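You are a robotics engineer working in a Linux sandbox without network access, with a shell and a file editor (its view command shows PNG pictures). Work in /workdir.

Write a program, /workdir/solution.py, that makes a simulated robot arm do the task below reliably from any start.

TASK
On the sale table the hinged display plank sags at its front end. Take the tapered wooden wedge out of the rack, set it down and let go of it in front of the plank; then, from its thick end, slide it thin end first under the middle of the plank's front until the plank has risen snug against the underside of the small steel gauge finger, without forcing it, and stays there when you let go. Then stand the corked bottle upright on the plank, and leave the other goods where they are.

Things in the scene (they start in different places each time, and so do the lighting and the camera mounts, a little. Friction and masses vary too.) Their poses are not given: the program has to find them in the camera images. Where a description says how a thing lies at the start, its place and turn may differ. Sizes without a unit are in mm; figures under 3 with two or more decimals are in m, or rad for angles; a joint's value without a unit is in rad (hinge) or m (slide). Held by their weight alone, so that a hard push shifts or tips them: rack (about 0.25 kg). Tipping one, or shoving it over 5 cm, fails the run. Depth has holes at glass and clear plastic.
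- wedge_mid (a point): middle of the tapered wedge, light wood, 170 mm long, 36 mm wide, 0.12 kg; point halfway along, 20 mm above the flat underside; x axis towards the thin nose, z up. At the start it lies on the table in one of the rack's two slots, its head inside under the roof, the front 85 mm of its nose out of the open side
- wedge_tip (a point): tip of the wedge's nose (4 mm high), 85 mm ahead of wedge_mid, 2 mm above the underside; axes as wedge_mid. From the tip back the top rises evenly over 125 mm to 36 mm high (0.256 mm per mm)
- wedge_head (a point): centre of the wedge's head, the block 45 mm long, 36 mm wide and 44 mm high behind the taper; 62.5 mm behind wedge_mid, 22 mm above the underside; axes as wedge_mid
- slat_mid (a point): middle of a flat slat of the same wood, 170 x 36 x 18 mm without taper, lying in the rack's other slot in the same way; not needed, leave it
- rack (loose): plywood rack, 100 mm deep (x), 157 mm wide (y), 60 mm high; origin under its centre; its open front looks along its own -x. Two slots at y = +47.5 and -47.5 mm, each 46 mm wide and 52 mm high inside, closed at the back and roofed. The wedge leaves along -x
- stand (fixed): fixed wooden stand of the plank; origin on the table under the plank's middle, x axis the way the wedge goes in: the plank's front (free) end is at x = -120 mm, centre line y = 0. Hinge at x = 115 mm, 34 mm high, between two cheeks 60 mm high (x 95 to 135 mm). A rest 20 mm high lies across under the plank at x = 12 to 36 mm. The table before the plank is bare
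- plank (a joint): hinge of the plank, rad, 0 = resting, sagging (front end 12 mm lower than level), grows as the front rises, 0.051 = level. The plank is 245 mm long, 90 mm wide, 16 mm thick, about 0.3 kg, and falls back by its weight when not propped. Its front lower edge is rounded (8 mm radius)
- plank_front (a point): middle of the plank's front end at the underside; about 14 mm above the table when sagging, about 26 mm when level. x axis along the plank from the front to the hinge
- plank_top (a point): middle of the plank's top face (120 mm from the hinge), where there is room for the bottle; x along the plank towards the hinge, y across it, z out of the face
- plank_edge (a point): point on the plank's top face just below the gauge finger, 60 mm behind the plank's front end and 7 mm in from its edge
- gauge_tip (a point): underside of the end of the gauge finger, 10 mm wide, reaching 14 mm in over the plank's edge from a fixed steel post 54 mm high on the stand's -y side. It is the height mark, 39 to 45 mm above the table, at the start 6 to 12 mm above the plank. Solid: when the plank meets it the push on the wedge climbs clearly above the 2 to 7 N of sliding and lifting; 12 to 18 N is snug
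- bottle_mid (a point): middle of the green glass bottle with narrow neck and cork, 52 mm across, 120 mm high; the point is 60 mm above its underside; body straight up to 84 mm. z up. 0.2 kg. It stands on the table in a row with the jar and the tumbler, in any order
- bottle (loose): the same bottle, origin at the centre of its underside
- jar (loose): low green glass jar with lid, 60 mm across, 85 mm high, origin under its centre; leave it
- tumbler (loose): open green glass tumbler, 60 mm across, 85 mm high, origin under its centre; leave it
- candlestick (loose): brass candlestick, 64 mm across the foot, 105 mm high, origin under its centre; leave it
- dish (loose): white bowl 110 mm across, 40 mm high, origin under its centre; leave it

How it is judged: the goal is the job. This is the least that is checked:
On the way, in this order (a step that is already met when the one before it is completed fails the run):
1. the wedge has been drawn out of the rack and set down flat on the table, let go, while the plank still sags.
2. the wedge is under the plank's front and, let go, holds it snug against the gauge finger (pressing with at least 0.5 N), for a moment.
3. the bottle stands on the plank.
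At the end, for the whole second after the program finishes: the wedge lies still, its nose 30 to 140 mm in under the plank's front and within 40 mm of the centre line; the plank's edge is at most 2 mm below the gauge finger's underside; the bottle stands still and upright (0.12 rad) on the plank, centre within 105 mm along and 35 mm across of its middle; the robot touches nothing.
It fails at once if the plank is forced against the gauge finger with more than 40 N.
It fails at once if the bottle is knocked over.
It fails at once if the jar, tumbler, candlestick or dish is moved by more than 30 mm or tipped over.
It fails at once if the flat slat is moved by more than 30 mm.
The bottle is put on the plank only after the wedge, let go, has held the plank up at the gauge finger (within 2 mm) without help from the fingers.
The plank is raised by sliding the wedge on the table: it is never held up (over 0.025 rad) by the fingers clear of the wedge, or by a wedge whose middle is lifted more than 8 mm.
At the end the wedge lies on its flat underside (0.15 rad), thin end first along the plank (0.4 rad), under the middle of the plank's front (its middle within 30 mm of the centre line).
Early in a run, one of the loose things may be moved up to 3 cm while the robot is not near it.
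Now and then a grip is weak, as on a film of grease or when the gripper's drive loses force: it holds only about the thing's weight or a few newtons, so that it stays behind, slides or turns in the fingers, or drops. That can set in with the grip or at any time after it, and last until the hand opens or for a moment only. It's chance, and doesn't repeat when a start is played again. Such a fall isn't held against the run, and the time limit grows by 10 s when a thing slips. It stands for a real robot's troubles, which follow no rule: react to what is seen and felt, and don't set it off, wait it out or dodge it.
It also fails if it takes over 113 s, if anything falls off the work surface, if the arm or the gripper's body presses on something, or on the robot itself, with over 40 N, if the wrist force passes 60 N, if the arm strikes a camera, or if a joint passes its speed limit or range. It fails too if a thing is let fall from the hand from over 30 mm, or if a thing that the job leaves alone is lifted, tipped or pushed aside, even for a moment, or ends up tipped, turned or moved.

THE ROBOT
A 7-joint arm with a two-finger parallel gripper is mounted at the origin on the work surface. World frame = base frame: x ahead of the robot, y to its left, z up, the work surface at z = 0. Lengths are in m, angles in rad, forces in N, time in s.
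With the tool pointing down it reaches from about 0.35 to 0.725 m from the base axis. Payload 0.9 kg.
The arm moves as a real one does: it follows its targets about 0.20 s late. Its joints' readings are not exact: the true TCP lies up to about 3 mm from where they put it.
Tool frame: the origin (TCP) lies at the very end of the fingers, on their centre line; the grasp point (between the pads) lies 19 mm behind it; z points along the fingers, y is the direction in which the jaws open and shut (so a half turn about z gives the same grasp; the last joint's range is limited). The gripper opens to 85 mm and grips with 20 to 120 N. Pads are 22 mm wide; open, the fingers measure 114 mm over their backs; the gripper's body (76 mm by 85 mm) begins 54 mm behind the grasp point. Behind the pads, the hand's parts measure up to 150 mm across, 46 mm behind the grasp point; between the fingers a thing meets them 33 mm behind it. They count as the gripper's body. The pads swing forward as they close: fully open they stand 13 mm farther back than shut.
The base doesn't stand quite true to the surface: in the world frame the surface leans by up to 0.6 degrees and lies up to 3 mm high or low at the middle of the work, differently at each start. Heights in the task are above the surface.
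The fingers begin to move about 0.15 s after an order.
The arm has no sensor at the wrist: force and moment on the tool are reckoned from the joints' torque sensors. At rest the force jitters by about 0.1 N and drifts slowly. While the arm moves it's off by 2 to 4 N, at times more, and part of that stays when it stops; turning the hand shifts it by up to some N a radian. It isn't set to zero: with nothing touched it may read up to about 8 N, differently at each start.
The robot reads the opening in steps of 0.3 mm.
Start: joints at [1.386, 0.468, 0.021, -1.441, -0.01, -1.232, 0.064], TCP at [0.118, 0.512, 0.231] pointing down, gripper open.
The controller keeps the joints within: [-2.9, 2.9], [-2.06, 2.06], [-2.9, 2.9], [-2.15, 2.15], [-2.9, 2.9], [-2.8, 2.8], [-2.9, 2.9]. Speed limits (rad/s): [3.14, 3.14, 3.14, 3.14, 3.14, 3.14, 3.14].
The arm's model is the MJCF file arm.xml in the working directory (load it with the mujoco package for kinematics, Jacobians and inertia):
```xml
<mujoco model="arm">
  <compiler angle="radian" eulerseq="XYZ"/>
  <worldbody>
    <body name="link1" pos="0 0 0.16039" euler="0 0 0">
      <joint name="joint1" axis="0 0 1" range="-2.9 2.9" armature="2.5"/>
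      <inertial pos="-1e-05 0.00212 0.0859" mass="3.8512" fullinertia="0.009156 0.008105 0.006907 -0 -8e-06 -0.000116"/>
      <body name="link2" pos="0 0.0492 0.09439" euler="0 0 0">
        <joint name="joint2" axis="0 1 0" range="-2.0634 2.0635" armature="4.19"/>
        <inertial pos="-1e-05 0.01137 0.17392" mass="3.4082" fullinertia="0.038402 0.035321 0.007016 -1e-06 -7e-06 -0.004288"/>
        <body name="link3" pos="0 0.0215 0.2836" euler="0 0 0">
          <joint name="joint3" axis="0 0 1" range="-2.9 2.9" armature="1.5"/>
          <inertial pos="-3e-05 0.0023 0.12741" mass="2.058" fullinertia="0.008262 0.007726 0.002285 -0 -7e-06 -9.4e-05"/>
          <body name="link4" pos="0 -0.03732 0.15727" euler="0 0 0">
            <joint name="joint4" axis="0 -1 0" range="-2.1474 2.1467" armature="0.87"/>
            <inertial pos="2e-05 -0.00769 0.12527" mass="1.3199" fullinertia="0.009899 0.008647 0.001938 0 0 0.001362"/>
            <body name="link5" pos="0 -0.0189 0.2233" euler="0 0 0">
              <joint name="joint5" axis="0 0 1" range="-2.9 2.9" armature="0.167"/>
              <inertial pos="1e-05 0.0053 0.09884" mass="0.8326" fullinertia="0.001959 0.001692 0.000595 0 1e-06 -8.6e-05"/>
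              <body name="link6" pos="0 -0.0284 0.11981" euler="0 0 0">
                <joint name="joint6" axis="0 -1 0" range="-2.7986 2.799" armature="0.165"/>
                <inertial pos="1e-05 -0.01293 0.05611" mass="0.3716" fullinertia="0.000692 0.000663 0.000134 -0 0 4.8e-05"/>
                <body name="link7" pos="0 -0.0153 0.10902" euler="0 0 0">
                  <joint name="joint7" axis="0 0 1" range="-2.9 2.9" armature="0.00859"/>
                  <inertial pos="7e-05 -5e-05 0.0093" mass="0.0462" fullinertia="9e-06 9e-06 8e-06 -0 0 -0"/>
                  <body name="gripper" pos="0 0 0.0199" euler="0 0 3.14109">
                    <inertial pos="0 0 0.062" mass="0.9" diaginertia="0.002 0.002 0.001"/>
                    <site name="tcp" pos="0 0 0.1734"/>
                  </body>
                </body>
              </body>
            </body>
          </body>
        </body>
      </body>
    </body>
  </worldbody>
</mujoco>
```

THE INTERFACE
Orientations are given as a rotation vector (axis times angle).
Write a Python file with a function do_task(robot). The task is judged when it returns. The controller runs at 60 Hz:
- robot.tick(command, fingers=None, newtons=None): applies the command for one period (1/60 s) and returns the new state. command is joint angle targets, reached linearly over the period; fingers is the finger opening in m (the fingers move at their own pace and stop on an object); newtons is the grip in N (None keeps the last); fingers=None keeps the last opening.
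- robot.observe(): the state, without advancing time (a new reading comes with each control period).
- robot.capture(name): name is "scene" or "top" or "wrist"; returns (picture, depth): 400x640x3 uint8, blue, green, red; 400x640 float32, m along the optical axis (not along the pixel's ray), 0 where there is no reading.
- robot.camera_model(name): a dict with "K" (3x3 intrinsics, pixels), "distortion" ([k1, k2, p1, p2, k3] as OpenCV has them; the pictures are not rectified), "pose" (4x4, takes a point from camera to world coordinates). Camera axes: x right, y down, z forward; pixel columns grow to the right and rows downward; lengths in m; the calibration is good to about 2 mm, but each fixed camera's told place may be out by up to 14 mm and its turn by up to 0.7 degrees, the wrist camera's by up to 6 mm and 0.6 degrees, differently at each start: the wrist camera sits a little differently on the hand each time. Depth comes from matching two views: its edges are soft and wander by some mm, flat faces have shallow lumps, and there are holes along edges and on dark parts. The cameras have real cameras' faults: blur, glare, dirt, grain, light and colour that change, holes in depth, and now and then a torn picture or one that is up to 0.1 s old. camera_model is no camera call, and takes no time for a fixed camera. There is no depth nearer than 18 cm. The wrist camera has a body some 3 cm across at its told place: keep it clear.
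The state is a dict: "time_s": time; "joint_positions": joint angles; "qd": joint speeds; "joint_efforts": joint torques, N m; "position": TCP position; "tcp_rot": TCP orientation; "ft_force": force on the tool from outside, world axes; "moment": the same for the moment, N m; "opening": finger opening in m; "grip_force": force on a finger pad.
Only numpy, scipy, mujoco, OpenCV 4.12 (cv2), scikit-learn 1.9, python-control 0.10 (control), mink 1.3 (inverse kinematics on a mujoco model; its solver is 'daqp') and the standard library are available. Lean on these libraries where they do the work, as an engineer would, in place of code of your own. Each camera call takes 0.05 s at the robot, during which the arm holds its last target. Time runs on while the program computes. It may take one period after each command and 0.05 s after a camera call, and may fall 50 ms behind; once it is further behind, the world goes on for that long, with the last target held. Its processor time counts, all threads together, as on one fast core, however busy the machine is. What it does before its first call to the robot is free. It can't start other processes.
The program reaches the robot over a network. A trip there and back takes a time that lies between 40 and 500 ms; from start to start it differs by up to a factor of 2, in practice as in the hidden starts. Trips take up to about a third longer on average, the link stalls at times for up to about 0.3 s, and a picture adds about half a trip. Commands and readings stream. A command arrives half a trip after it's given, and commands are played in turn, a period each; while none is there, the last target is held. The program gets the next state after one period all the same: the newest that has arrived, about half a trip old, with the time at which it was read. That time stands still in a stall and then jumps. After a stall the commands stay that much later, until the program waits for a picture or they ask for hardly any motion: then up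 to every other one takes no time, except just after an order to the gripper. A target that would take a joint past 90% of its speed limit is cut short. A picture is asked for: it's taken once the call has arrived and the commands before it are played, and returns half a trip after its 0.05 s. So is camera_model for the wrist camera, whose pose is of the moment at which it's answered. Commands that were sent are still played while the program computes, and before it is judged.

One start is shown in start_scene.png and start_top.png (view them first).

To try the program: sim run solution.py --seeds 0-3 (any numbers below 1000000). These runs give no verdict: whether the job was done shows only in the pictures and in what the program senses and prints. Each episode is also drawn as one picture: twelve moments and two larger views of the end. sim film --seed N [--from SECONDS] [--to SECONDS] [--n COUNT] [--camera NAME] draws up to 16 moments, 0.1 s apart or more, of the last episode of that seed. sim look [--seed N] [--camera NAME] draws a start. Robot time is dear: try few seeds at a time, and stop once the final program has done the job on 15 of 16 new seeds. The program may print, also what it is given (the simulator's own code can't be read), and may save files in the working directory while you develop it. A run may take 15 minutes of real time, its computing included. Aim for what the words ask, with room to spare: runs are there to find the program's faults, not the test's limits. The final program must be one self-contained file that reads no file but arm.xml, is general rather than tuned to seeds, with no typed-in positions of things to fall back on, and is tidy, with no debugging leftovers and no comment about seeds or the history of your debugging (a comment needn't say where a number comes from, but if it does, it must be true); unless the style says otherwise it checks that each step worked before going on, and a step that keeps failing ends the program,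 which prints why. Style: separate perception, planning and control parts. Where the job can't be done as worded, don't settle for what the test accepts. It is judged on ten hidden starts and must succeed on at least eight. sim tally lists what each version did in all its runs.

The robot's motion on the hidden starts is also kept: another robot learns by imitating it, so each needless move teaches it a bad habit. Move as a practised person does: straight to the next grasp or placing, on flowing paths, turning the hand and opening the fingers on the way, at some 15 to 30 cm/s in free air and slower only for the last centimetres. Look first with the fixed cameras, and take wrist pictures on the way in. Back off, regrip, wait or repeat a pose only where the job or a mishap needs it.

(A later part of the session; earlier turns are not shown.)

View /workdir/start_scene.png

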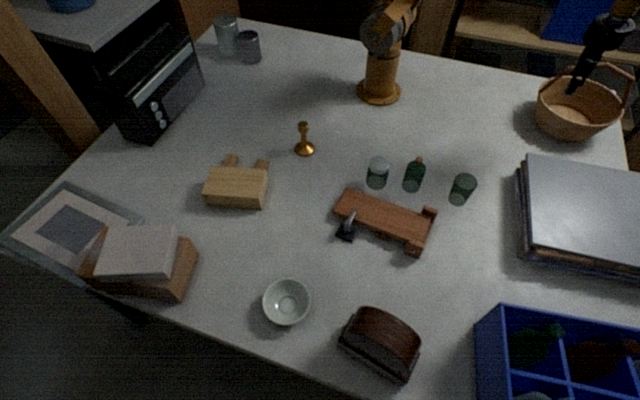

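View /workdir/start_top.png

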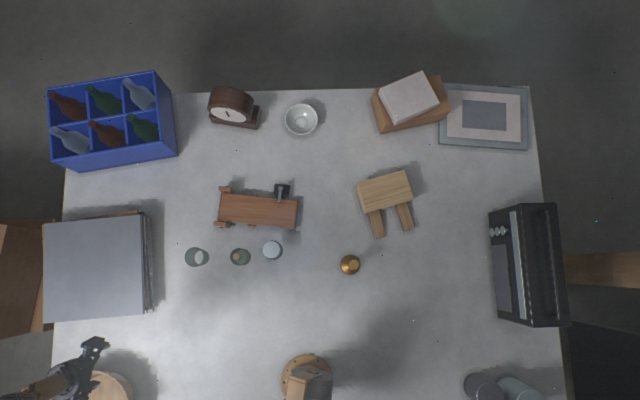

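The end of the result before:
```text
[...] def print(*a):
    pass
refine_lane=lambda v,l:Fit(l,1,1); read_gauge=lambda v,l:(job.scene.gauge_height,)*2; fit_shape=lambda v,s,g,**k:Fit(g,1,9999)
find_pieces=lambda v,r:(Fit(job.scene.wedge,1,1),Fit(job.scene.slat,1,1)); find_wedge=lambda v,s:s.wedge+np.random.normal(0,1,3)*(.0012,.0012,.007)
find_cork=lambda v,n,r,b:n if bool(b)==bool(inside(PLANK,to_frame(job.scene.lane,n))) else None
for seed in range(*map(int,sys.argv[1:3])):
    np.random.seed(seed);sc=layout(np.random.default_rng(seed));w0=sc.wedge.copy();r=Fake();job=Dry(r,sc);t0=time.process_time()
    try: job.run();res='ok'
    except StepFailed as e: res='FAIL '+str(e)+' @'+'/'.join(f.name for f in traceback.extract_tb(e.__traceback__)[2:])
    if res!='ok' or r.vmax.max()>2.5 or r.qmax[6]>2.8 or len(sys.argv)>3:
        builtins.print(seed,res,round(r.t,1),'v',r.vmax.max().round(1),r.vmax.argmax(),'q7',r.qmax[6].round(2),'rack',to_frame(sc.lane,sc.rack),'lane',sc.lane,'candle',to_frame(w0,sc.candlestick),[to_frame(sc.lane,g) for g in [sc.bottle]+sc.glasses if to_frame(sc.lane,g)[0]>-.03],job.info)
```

```bash
cd /workdir && cat > cmp.py <<'EOF'
import pickle,sys,cv2,numpy as np
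rows=[]
for s in sys.argv[1:]:
    d=pickle.load(open(f'data/r{s}.pkl','rb'))
    tops=[p[1][0] for p in d['pics'] if p[0]=='top']
    m=d['models']['top'];K=np.array(m['K']);P=np.array(m['pose'])
    def px(p):
        c=(np.array(p)-P[:3,3])@P[:3,:3]
        return cv2.projectPoints(c[None],np.zeros(3),np.zeros(3),K,np.array(m['distortion']))[0].ravel()
    u,v=px([*d['scene']['rack'][:2],.06]).astype(int)
    crop=lambda im:cv2.resize(im[max(v-55,0):max(v-55,0)+120,u-60:u+60],None,fx=4,fy=4,interpolation=cv2.INTER_CUBIC)
    a,b=crop(tops[0]),crop(tops[-1])
    n=lambda x:(x.mean(2)-x.mean())/x.mean(2).std()
    ov=np.dstack([n(a),n(b),n(b)])*50+128
    rows.append(np.hstack([a,b,ov.clip(0,255).astype(np.uint8)]))
cv2.imwrite('c.png',np.vstack(rows))
EOF
python cmp.py 1156
```

View /workdir/c.png

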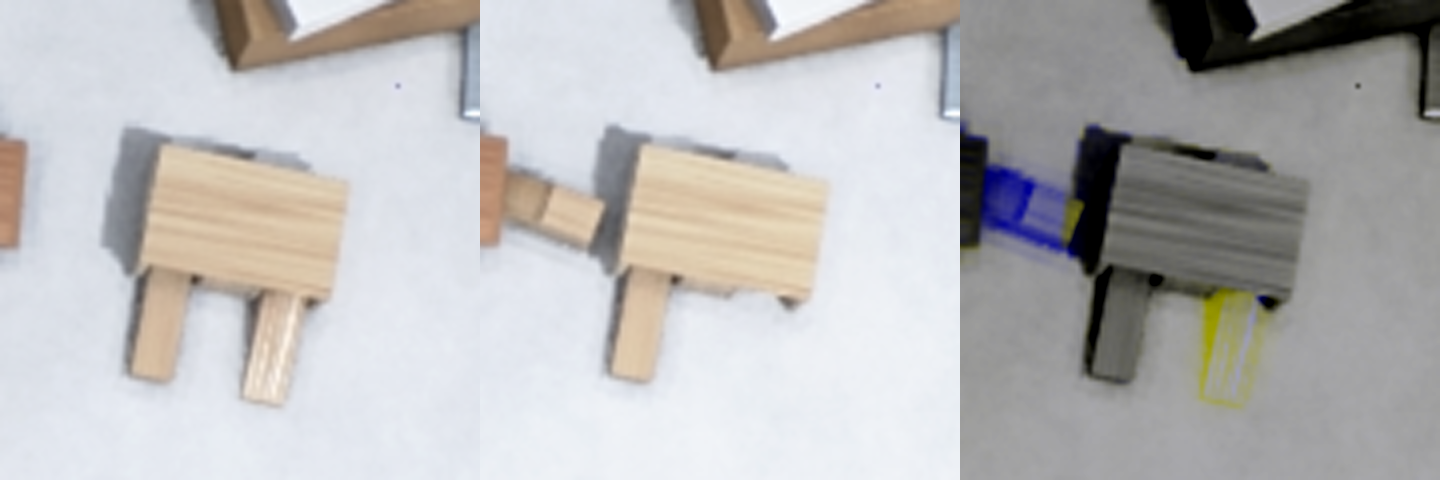

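```bash
cd /workdir && md5sum solution.py && sim run solution.py --seeds 2000-2003 2>&1 | tee v1.txt
```

```text
708910d39793ab1bb3dd6b439dfac264  solution.py
seed 2000: ran (33.75 s, 0.88 s of it while the program computed)
  peaks (forces smoothed over 0.04 s; joint_speed as a share of its limit): {'wrist_N': 13.75, 'joint_speed': 0.53}
  printed:
    The wedge lies in front of the plank.
    The plank is snug: gap -0.3 mm; wedge 106 mm in, 1 mm aside, turned -0.01 rad.
    The bottle stands on the plank, 1 mm from its middle.
seed 2001: ran (32.22 s, 0.79 s of it while the program computed)
  peaks (forces smoothed over 0.04 s; joint_speed as a share of its limit): {'wrist_N': 17.08, 'joint_speed': 0.59}
  printed:
    The wedge lies in front of the plank.
    The plank is snug: gap 0.1 mm; wedge 106 mm in, 2 mm aside, turned -0.00 rad.
    The bottle stands on the plank, 1 mm from its middle.
seed 2002: ran (37.78 s, 0.97 s of it while the program computed)
  peaks (forces smoothed over 0.04 s; joint_speed as a share of its limit): {'wrist_N': 19.68, 'joint_speed': 0.64}
  printed:
    The wedge lies in front of the plank.
    The plank is snug: gap -0.7 mm; wedge 92 mm in, 2 mm aside, turned -0.02 rad.
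    The bottle stands on the plank, 1 mm from its middle.
seed 2003: ran (31.96 s, 0.89 s of it while the program computed)
  peaks (forces smoothed over 0.04 s; joint_speed as a share of its limit): {'wrist_N': 15.61, 'joint_speed': 0.4}
  printed:
    The wedge lies in front of the plank.
    The plank is snug: gap -0.6 mm; wedge 87 mm in, 3 mm aside, turned -0.03 rad.
    The bottle stands on the plank, 2 mm from its middle.
seed 2000 drawn, picture: /workdir/pics/film_68_2000.png
seed 2001 drawn, picture: /workdir/pics/film_68_2001.png
seed 2002 drawn, picture: /workdir/pics/film_68_2002.png
seed 2003 drawn, picture: /workdir/pics/film_68_2003.png
4 run
```

View /workdir/pics/film_68_2000.png

View /workdir/pics/film_68_2001.png

View /workdir/pics/film_68_2002.png

View /workdir/pics/film_68_2003.png

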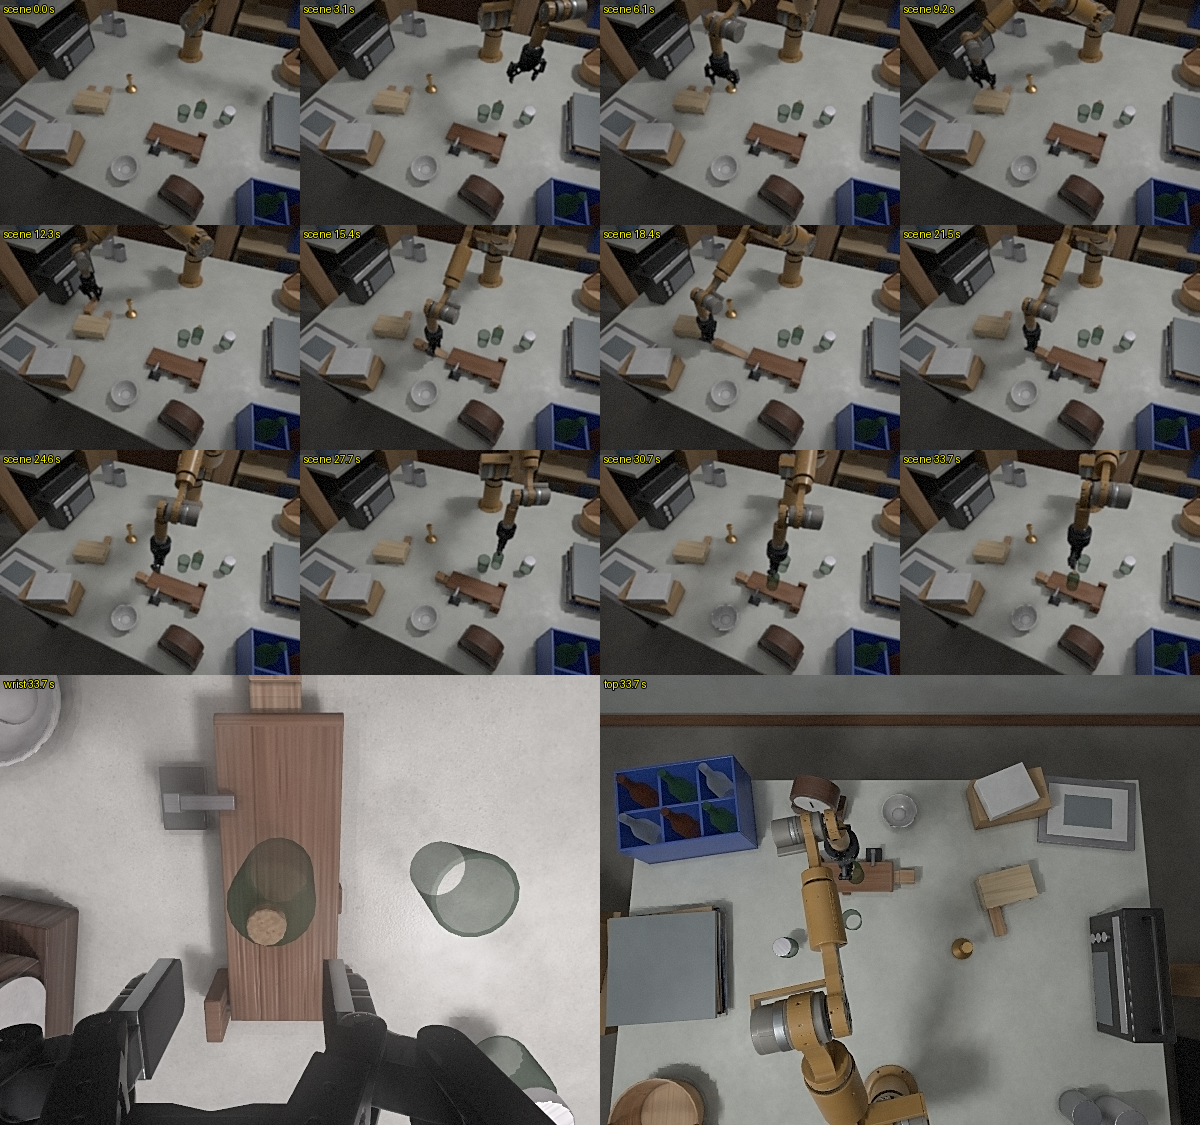

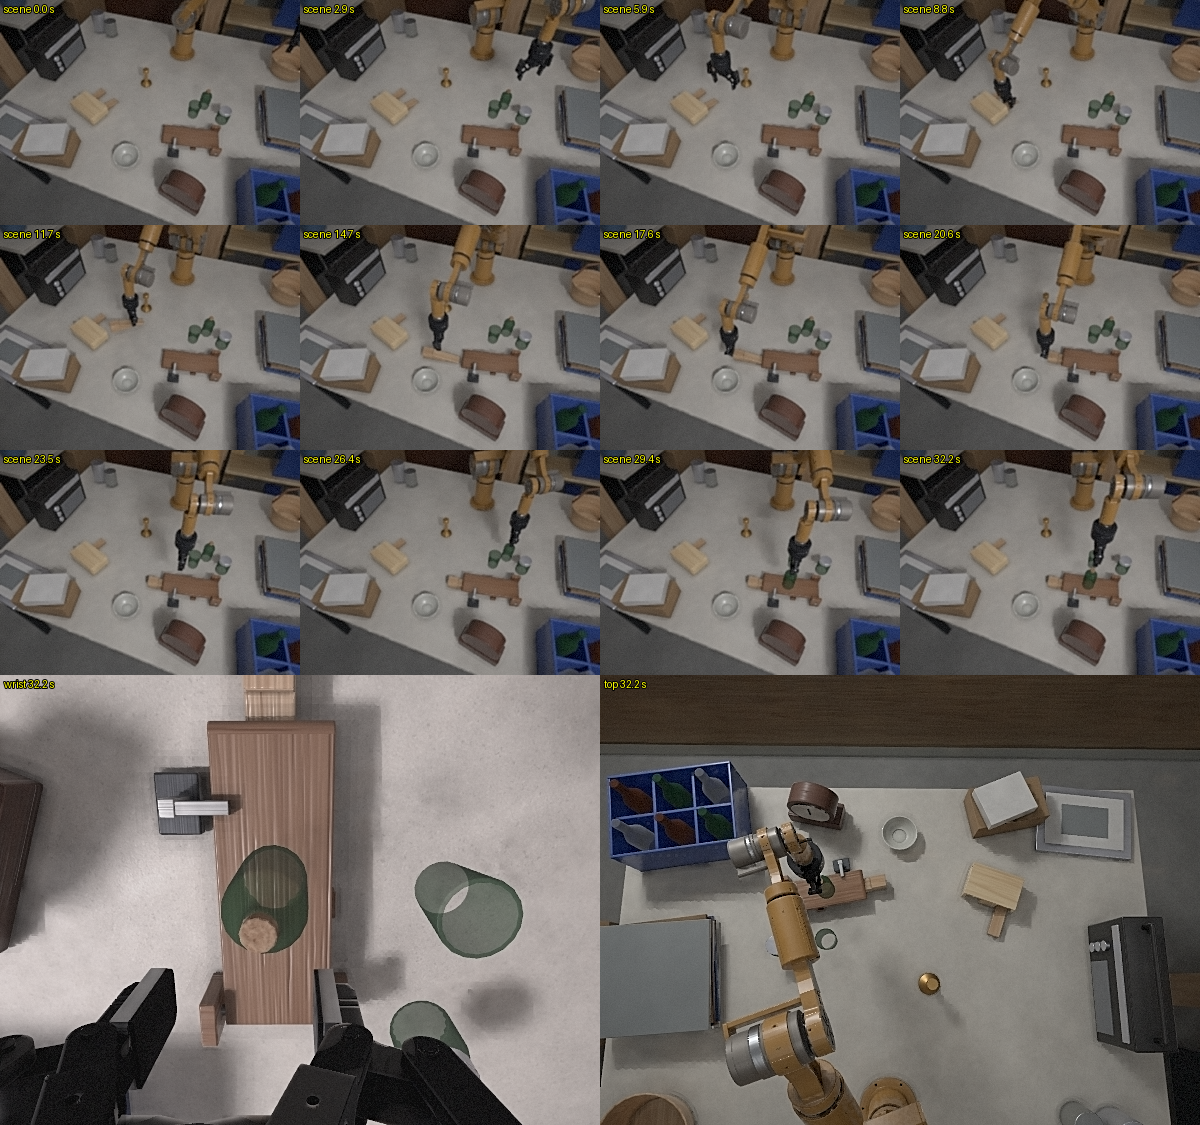

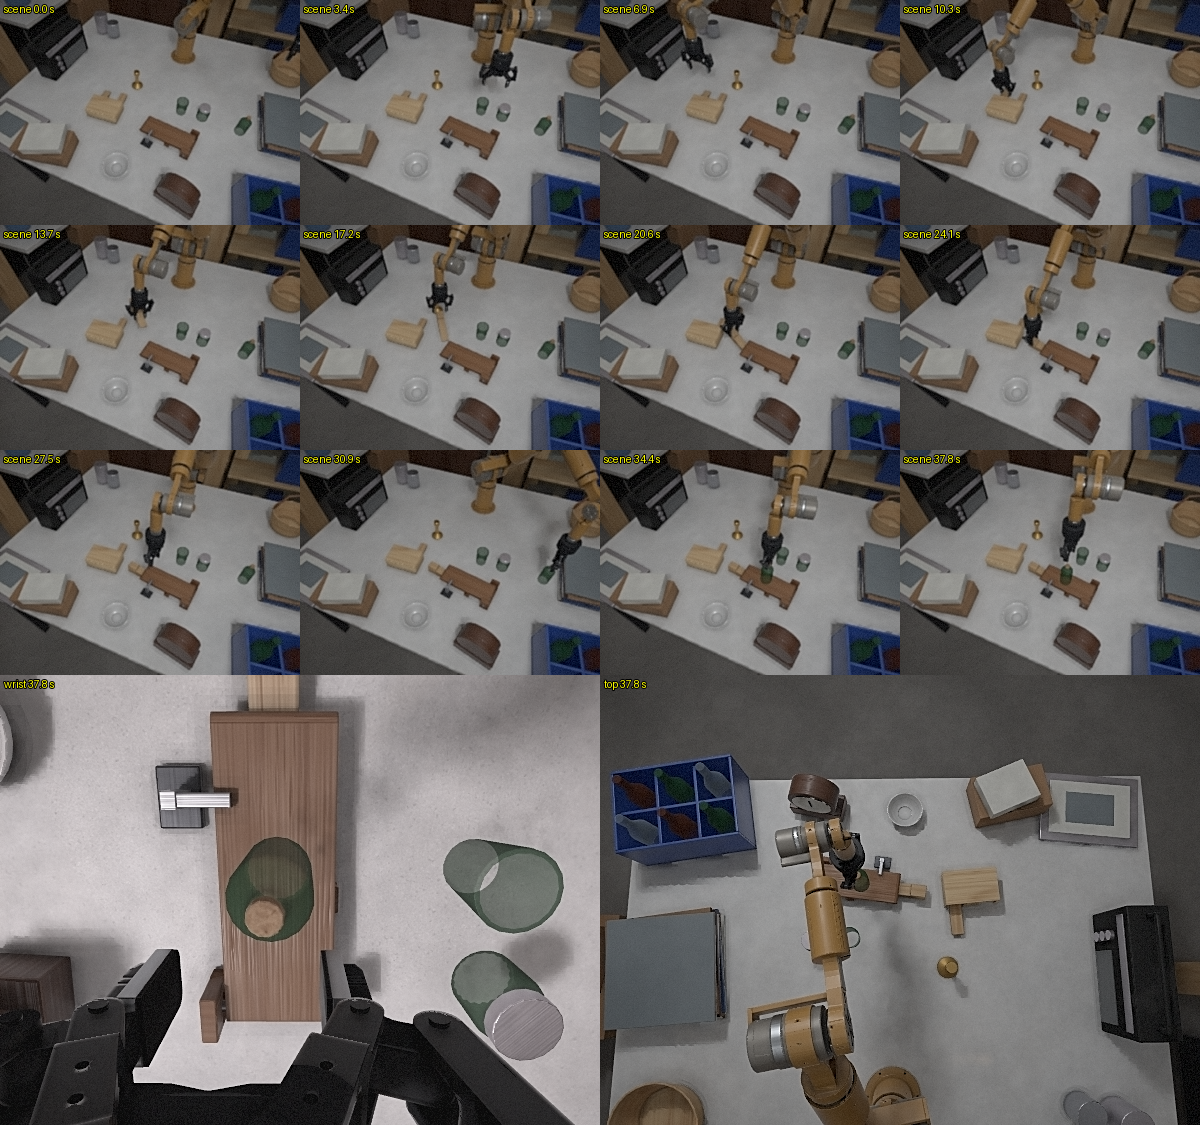

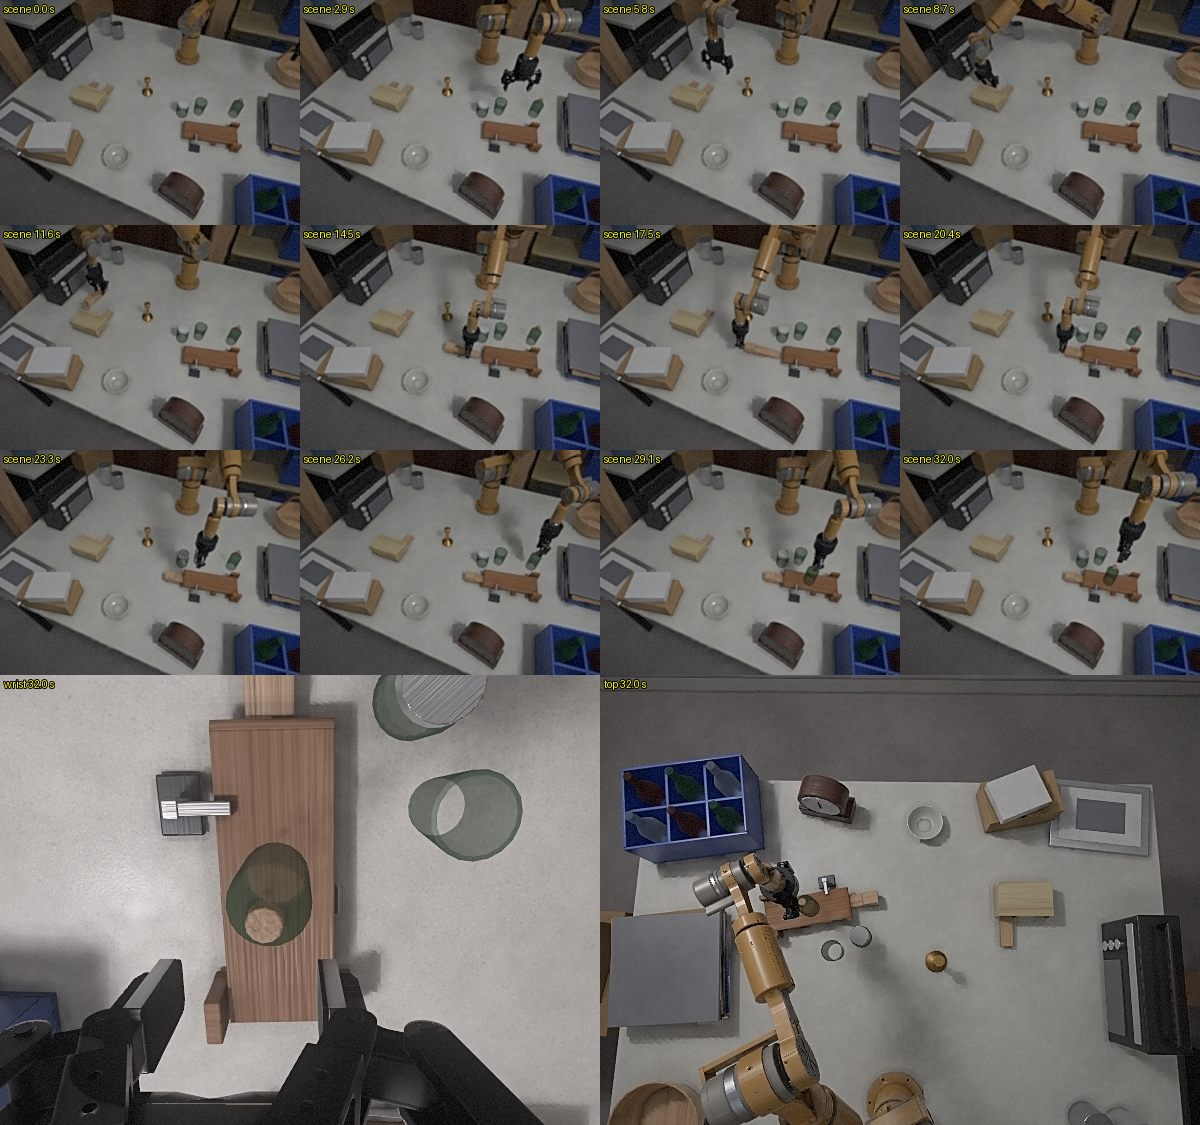

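```bash
cd /workdir && sim run solution.py --seeds 2004-2007 2>&1 | tee v2.txt
```

```text
seed 2004: ran (31.39 s, 0.87 s of it while the program computed)
  peaks (forces smoothed over 0.04 s; joint_speed as a share of its limit): {'wrist_N': 18.15, 'joint_speed': 0.35}
  printed:
    The wedge lies in front of the plank.
    The plank is snug: gap -0.0 mm; wedge 95 mm in, 2 mm aside, turned -0.03 rad.
    The bottle stands on the plank, 1 mm from its middle.
seed 2005: ran (31.6 s, 0.96 s of it while the program computed)
  peaks (forces smoothed over 0.04 s; joint_speed as a share of its limit): {'wrist_N': 13.57, 'joint_speed': 0.57}
  printed:
    The wedge lies in front of the plank.
    The plank is snug: gap 0.1 mm; wedge 95 mm in, -0 mm aside, turned -0.00 rad.
    The bottle stands on the plank, 1 mm from its middle.
seed 2006: ran (30.22 s, 0.91 s of it while the program computed)
  peaks (forces smoothed over 0.04 s; joint_speed as a share of its limit): {'wrist_N': 14.71, 'joint_speed': 0.46}
  printed:
    The wedge lies in front of the plank.
    The plank is snug: gap 0.0 mm; wedge 82 mm in, -0 mm aside, turned 0.20 rad.
    The bottle stands on the plank, 2 mm from its middle.
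seed 2007: ran (33.76 s, 0.38 s of it while the program computed)
  peaks (forces smoothed over 0.04 s; joint_speed as a share of its limit): {'wrist_N': 16.57, 'joint_speed': 0.64}
  printed:
    The wedge lies in front of the plank.
    The plank is snug: gap -0.6 mm; wedge 101 mm in, -1 mm aside, turned -0.00 rad.
    The bottle stands on the plank, 1 mm from its middle.
seed 2004 drawn, picture: /workdir/pics/film_72_2004.png
seed 2005 drawn, picture: /workdir/pics/film_72_2005.png
seed 2006 drawn, picture: /workdir/pics/film_72_2006.png
seed 2007 drawn, picture: /workdir/pics/film_72_2007.png
4 run
```

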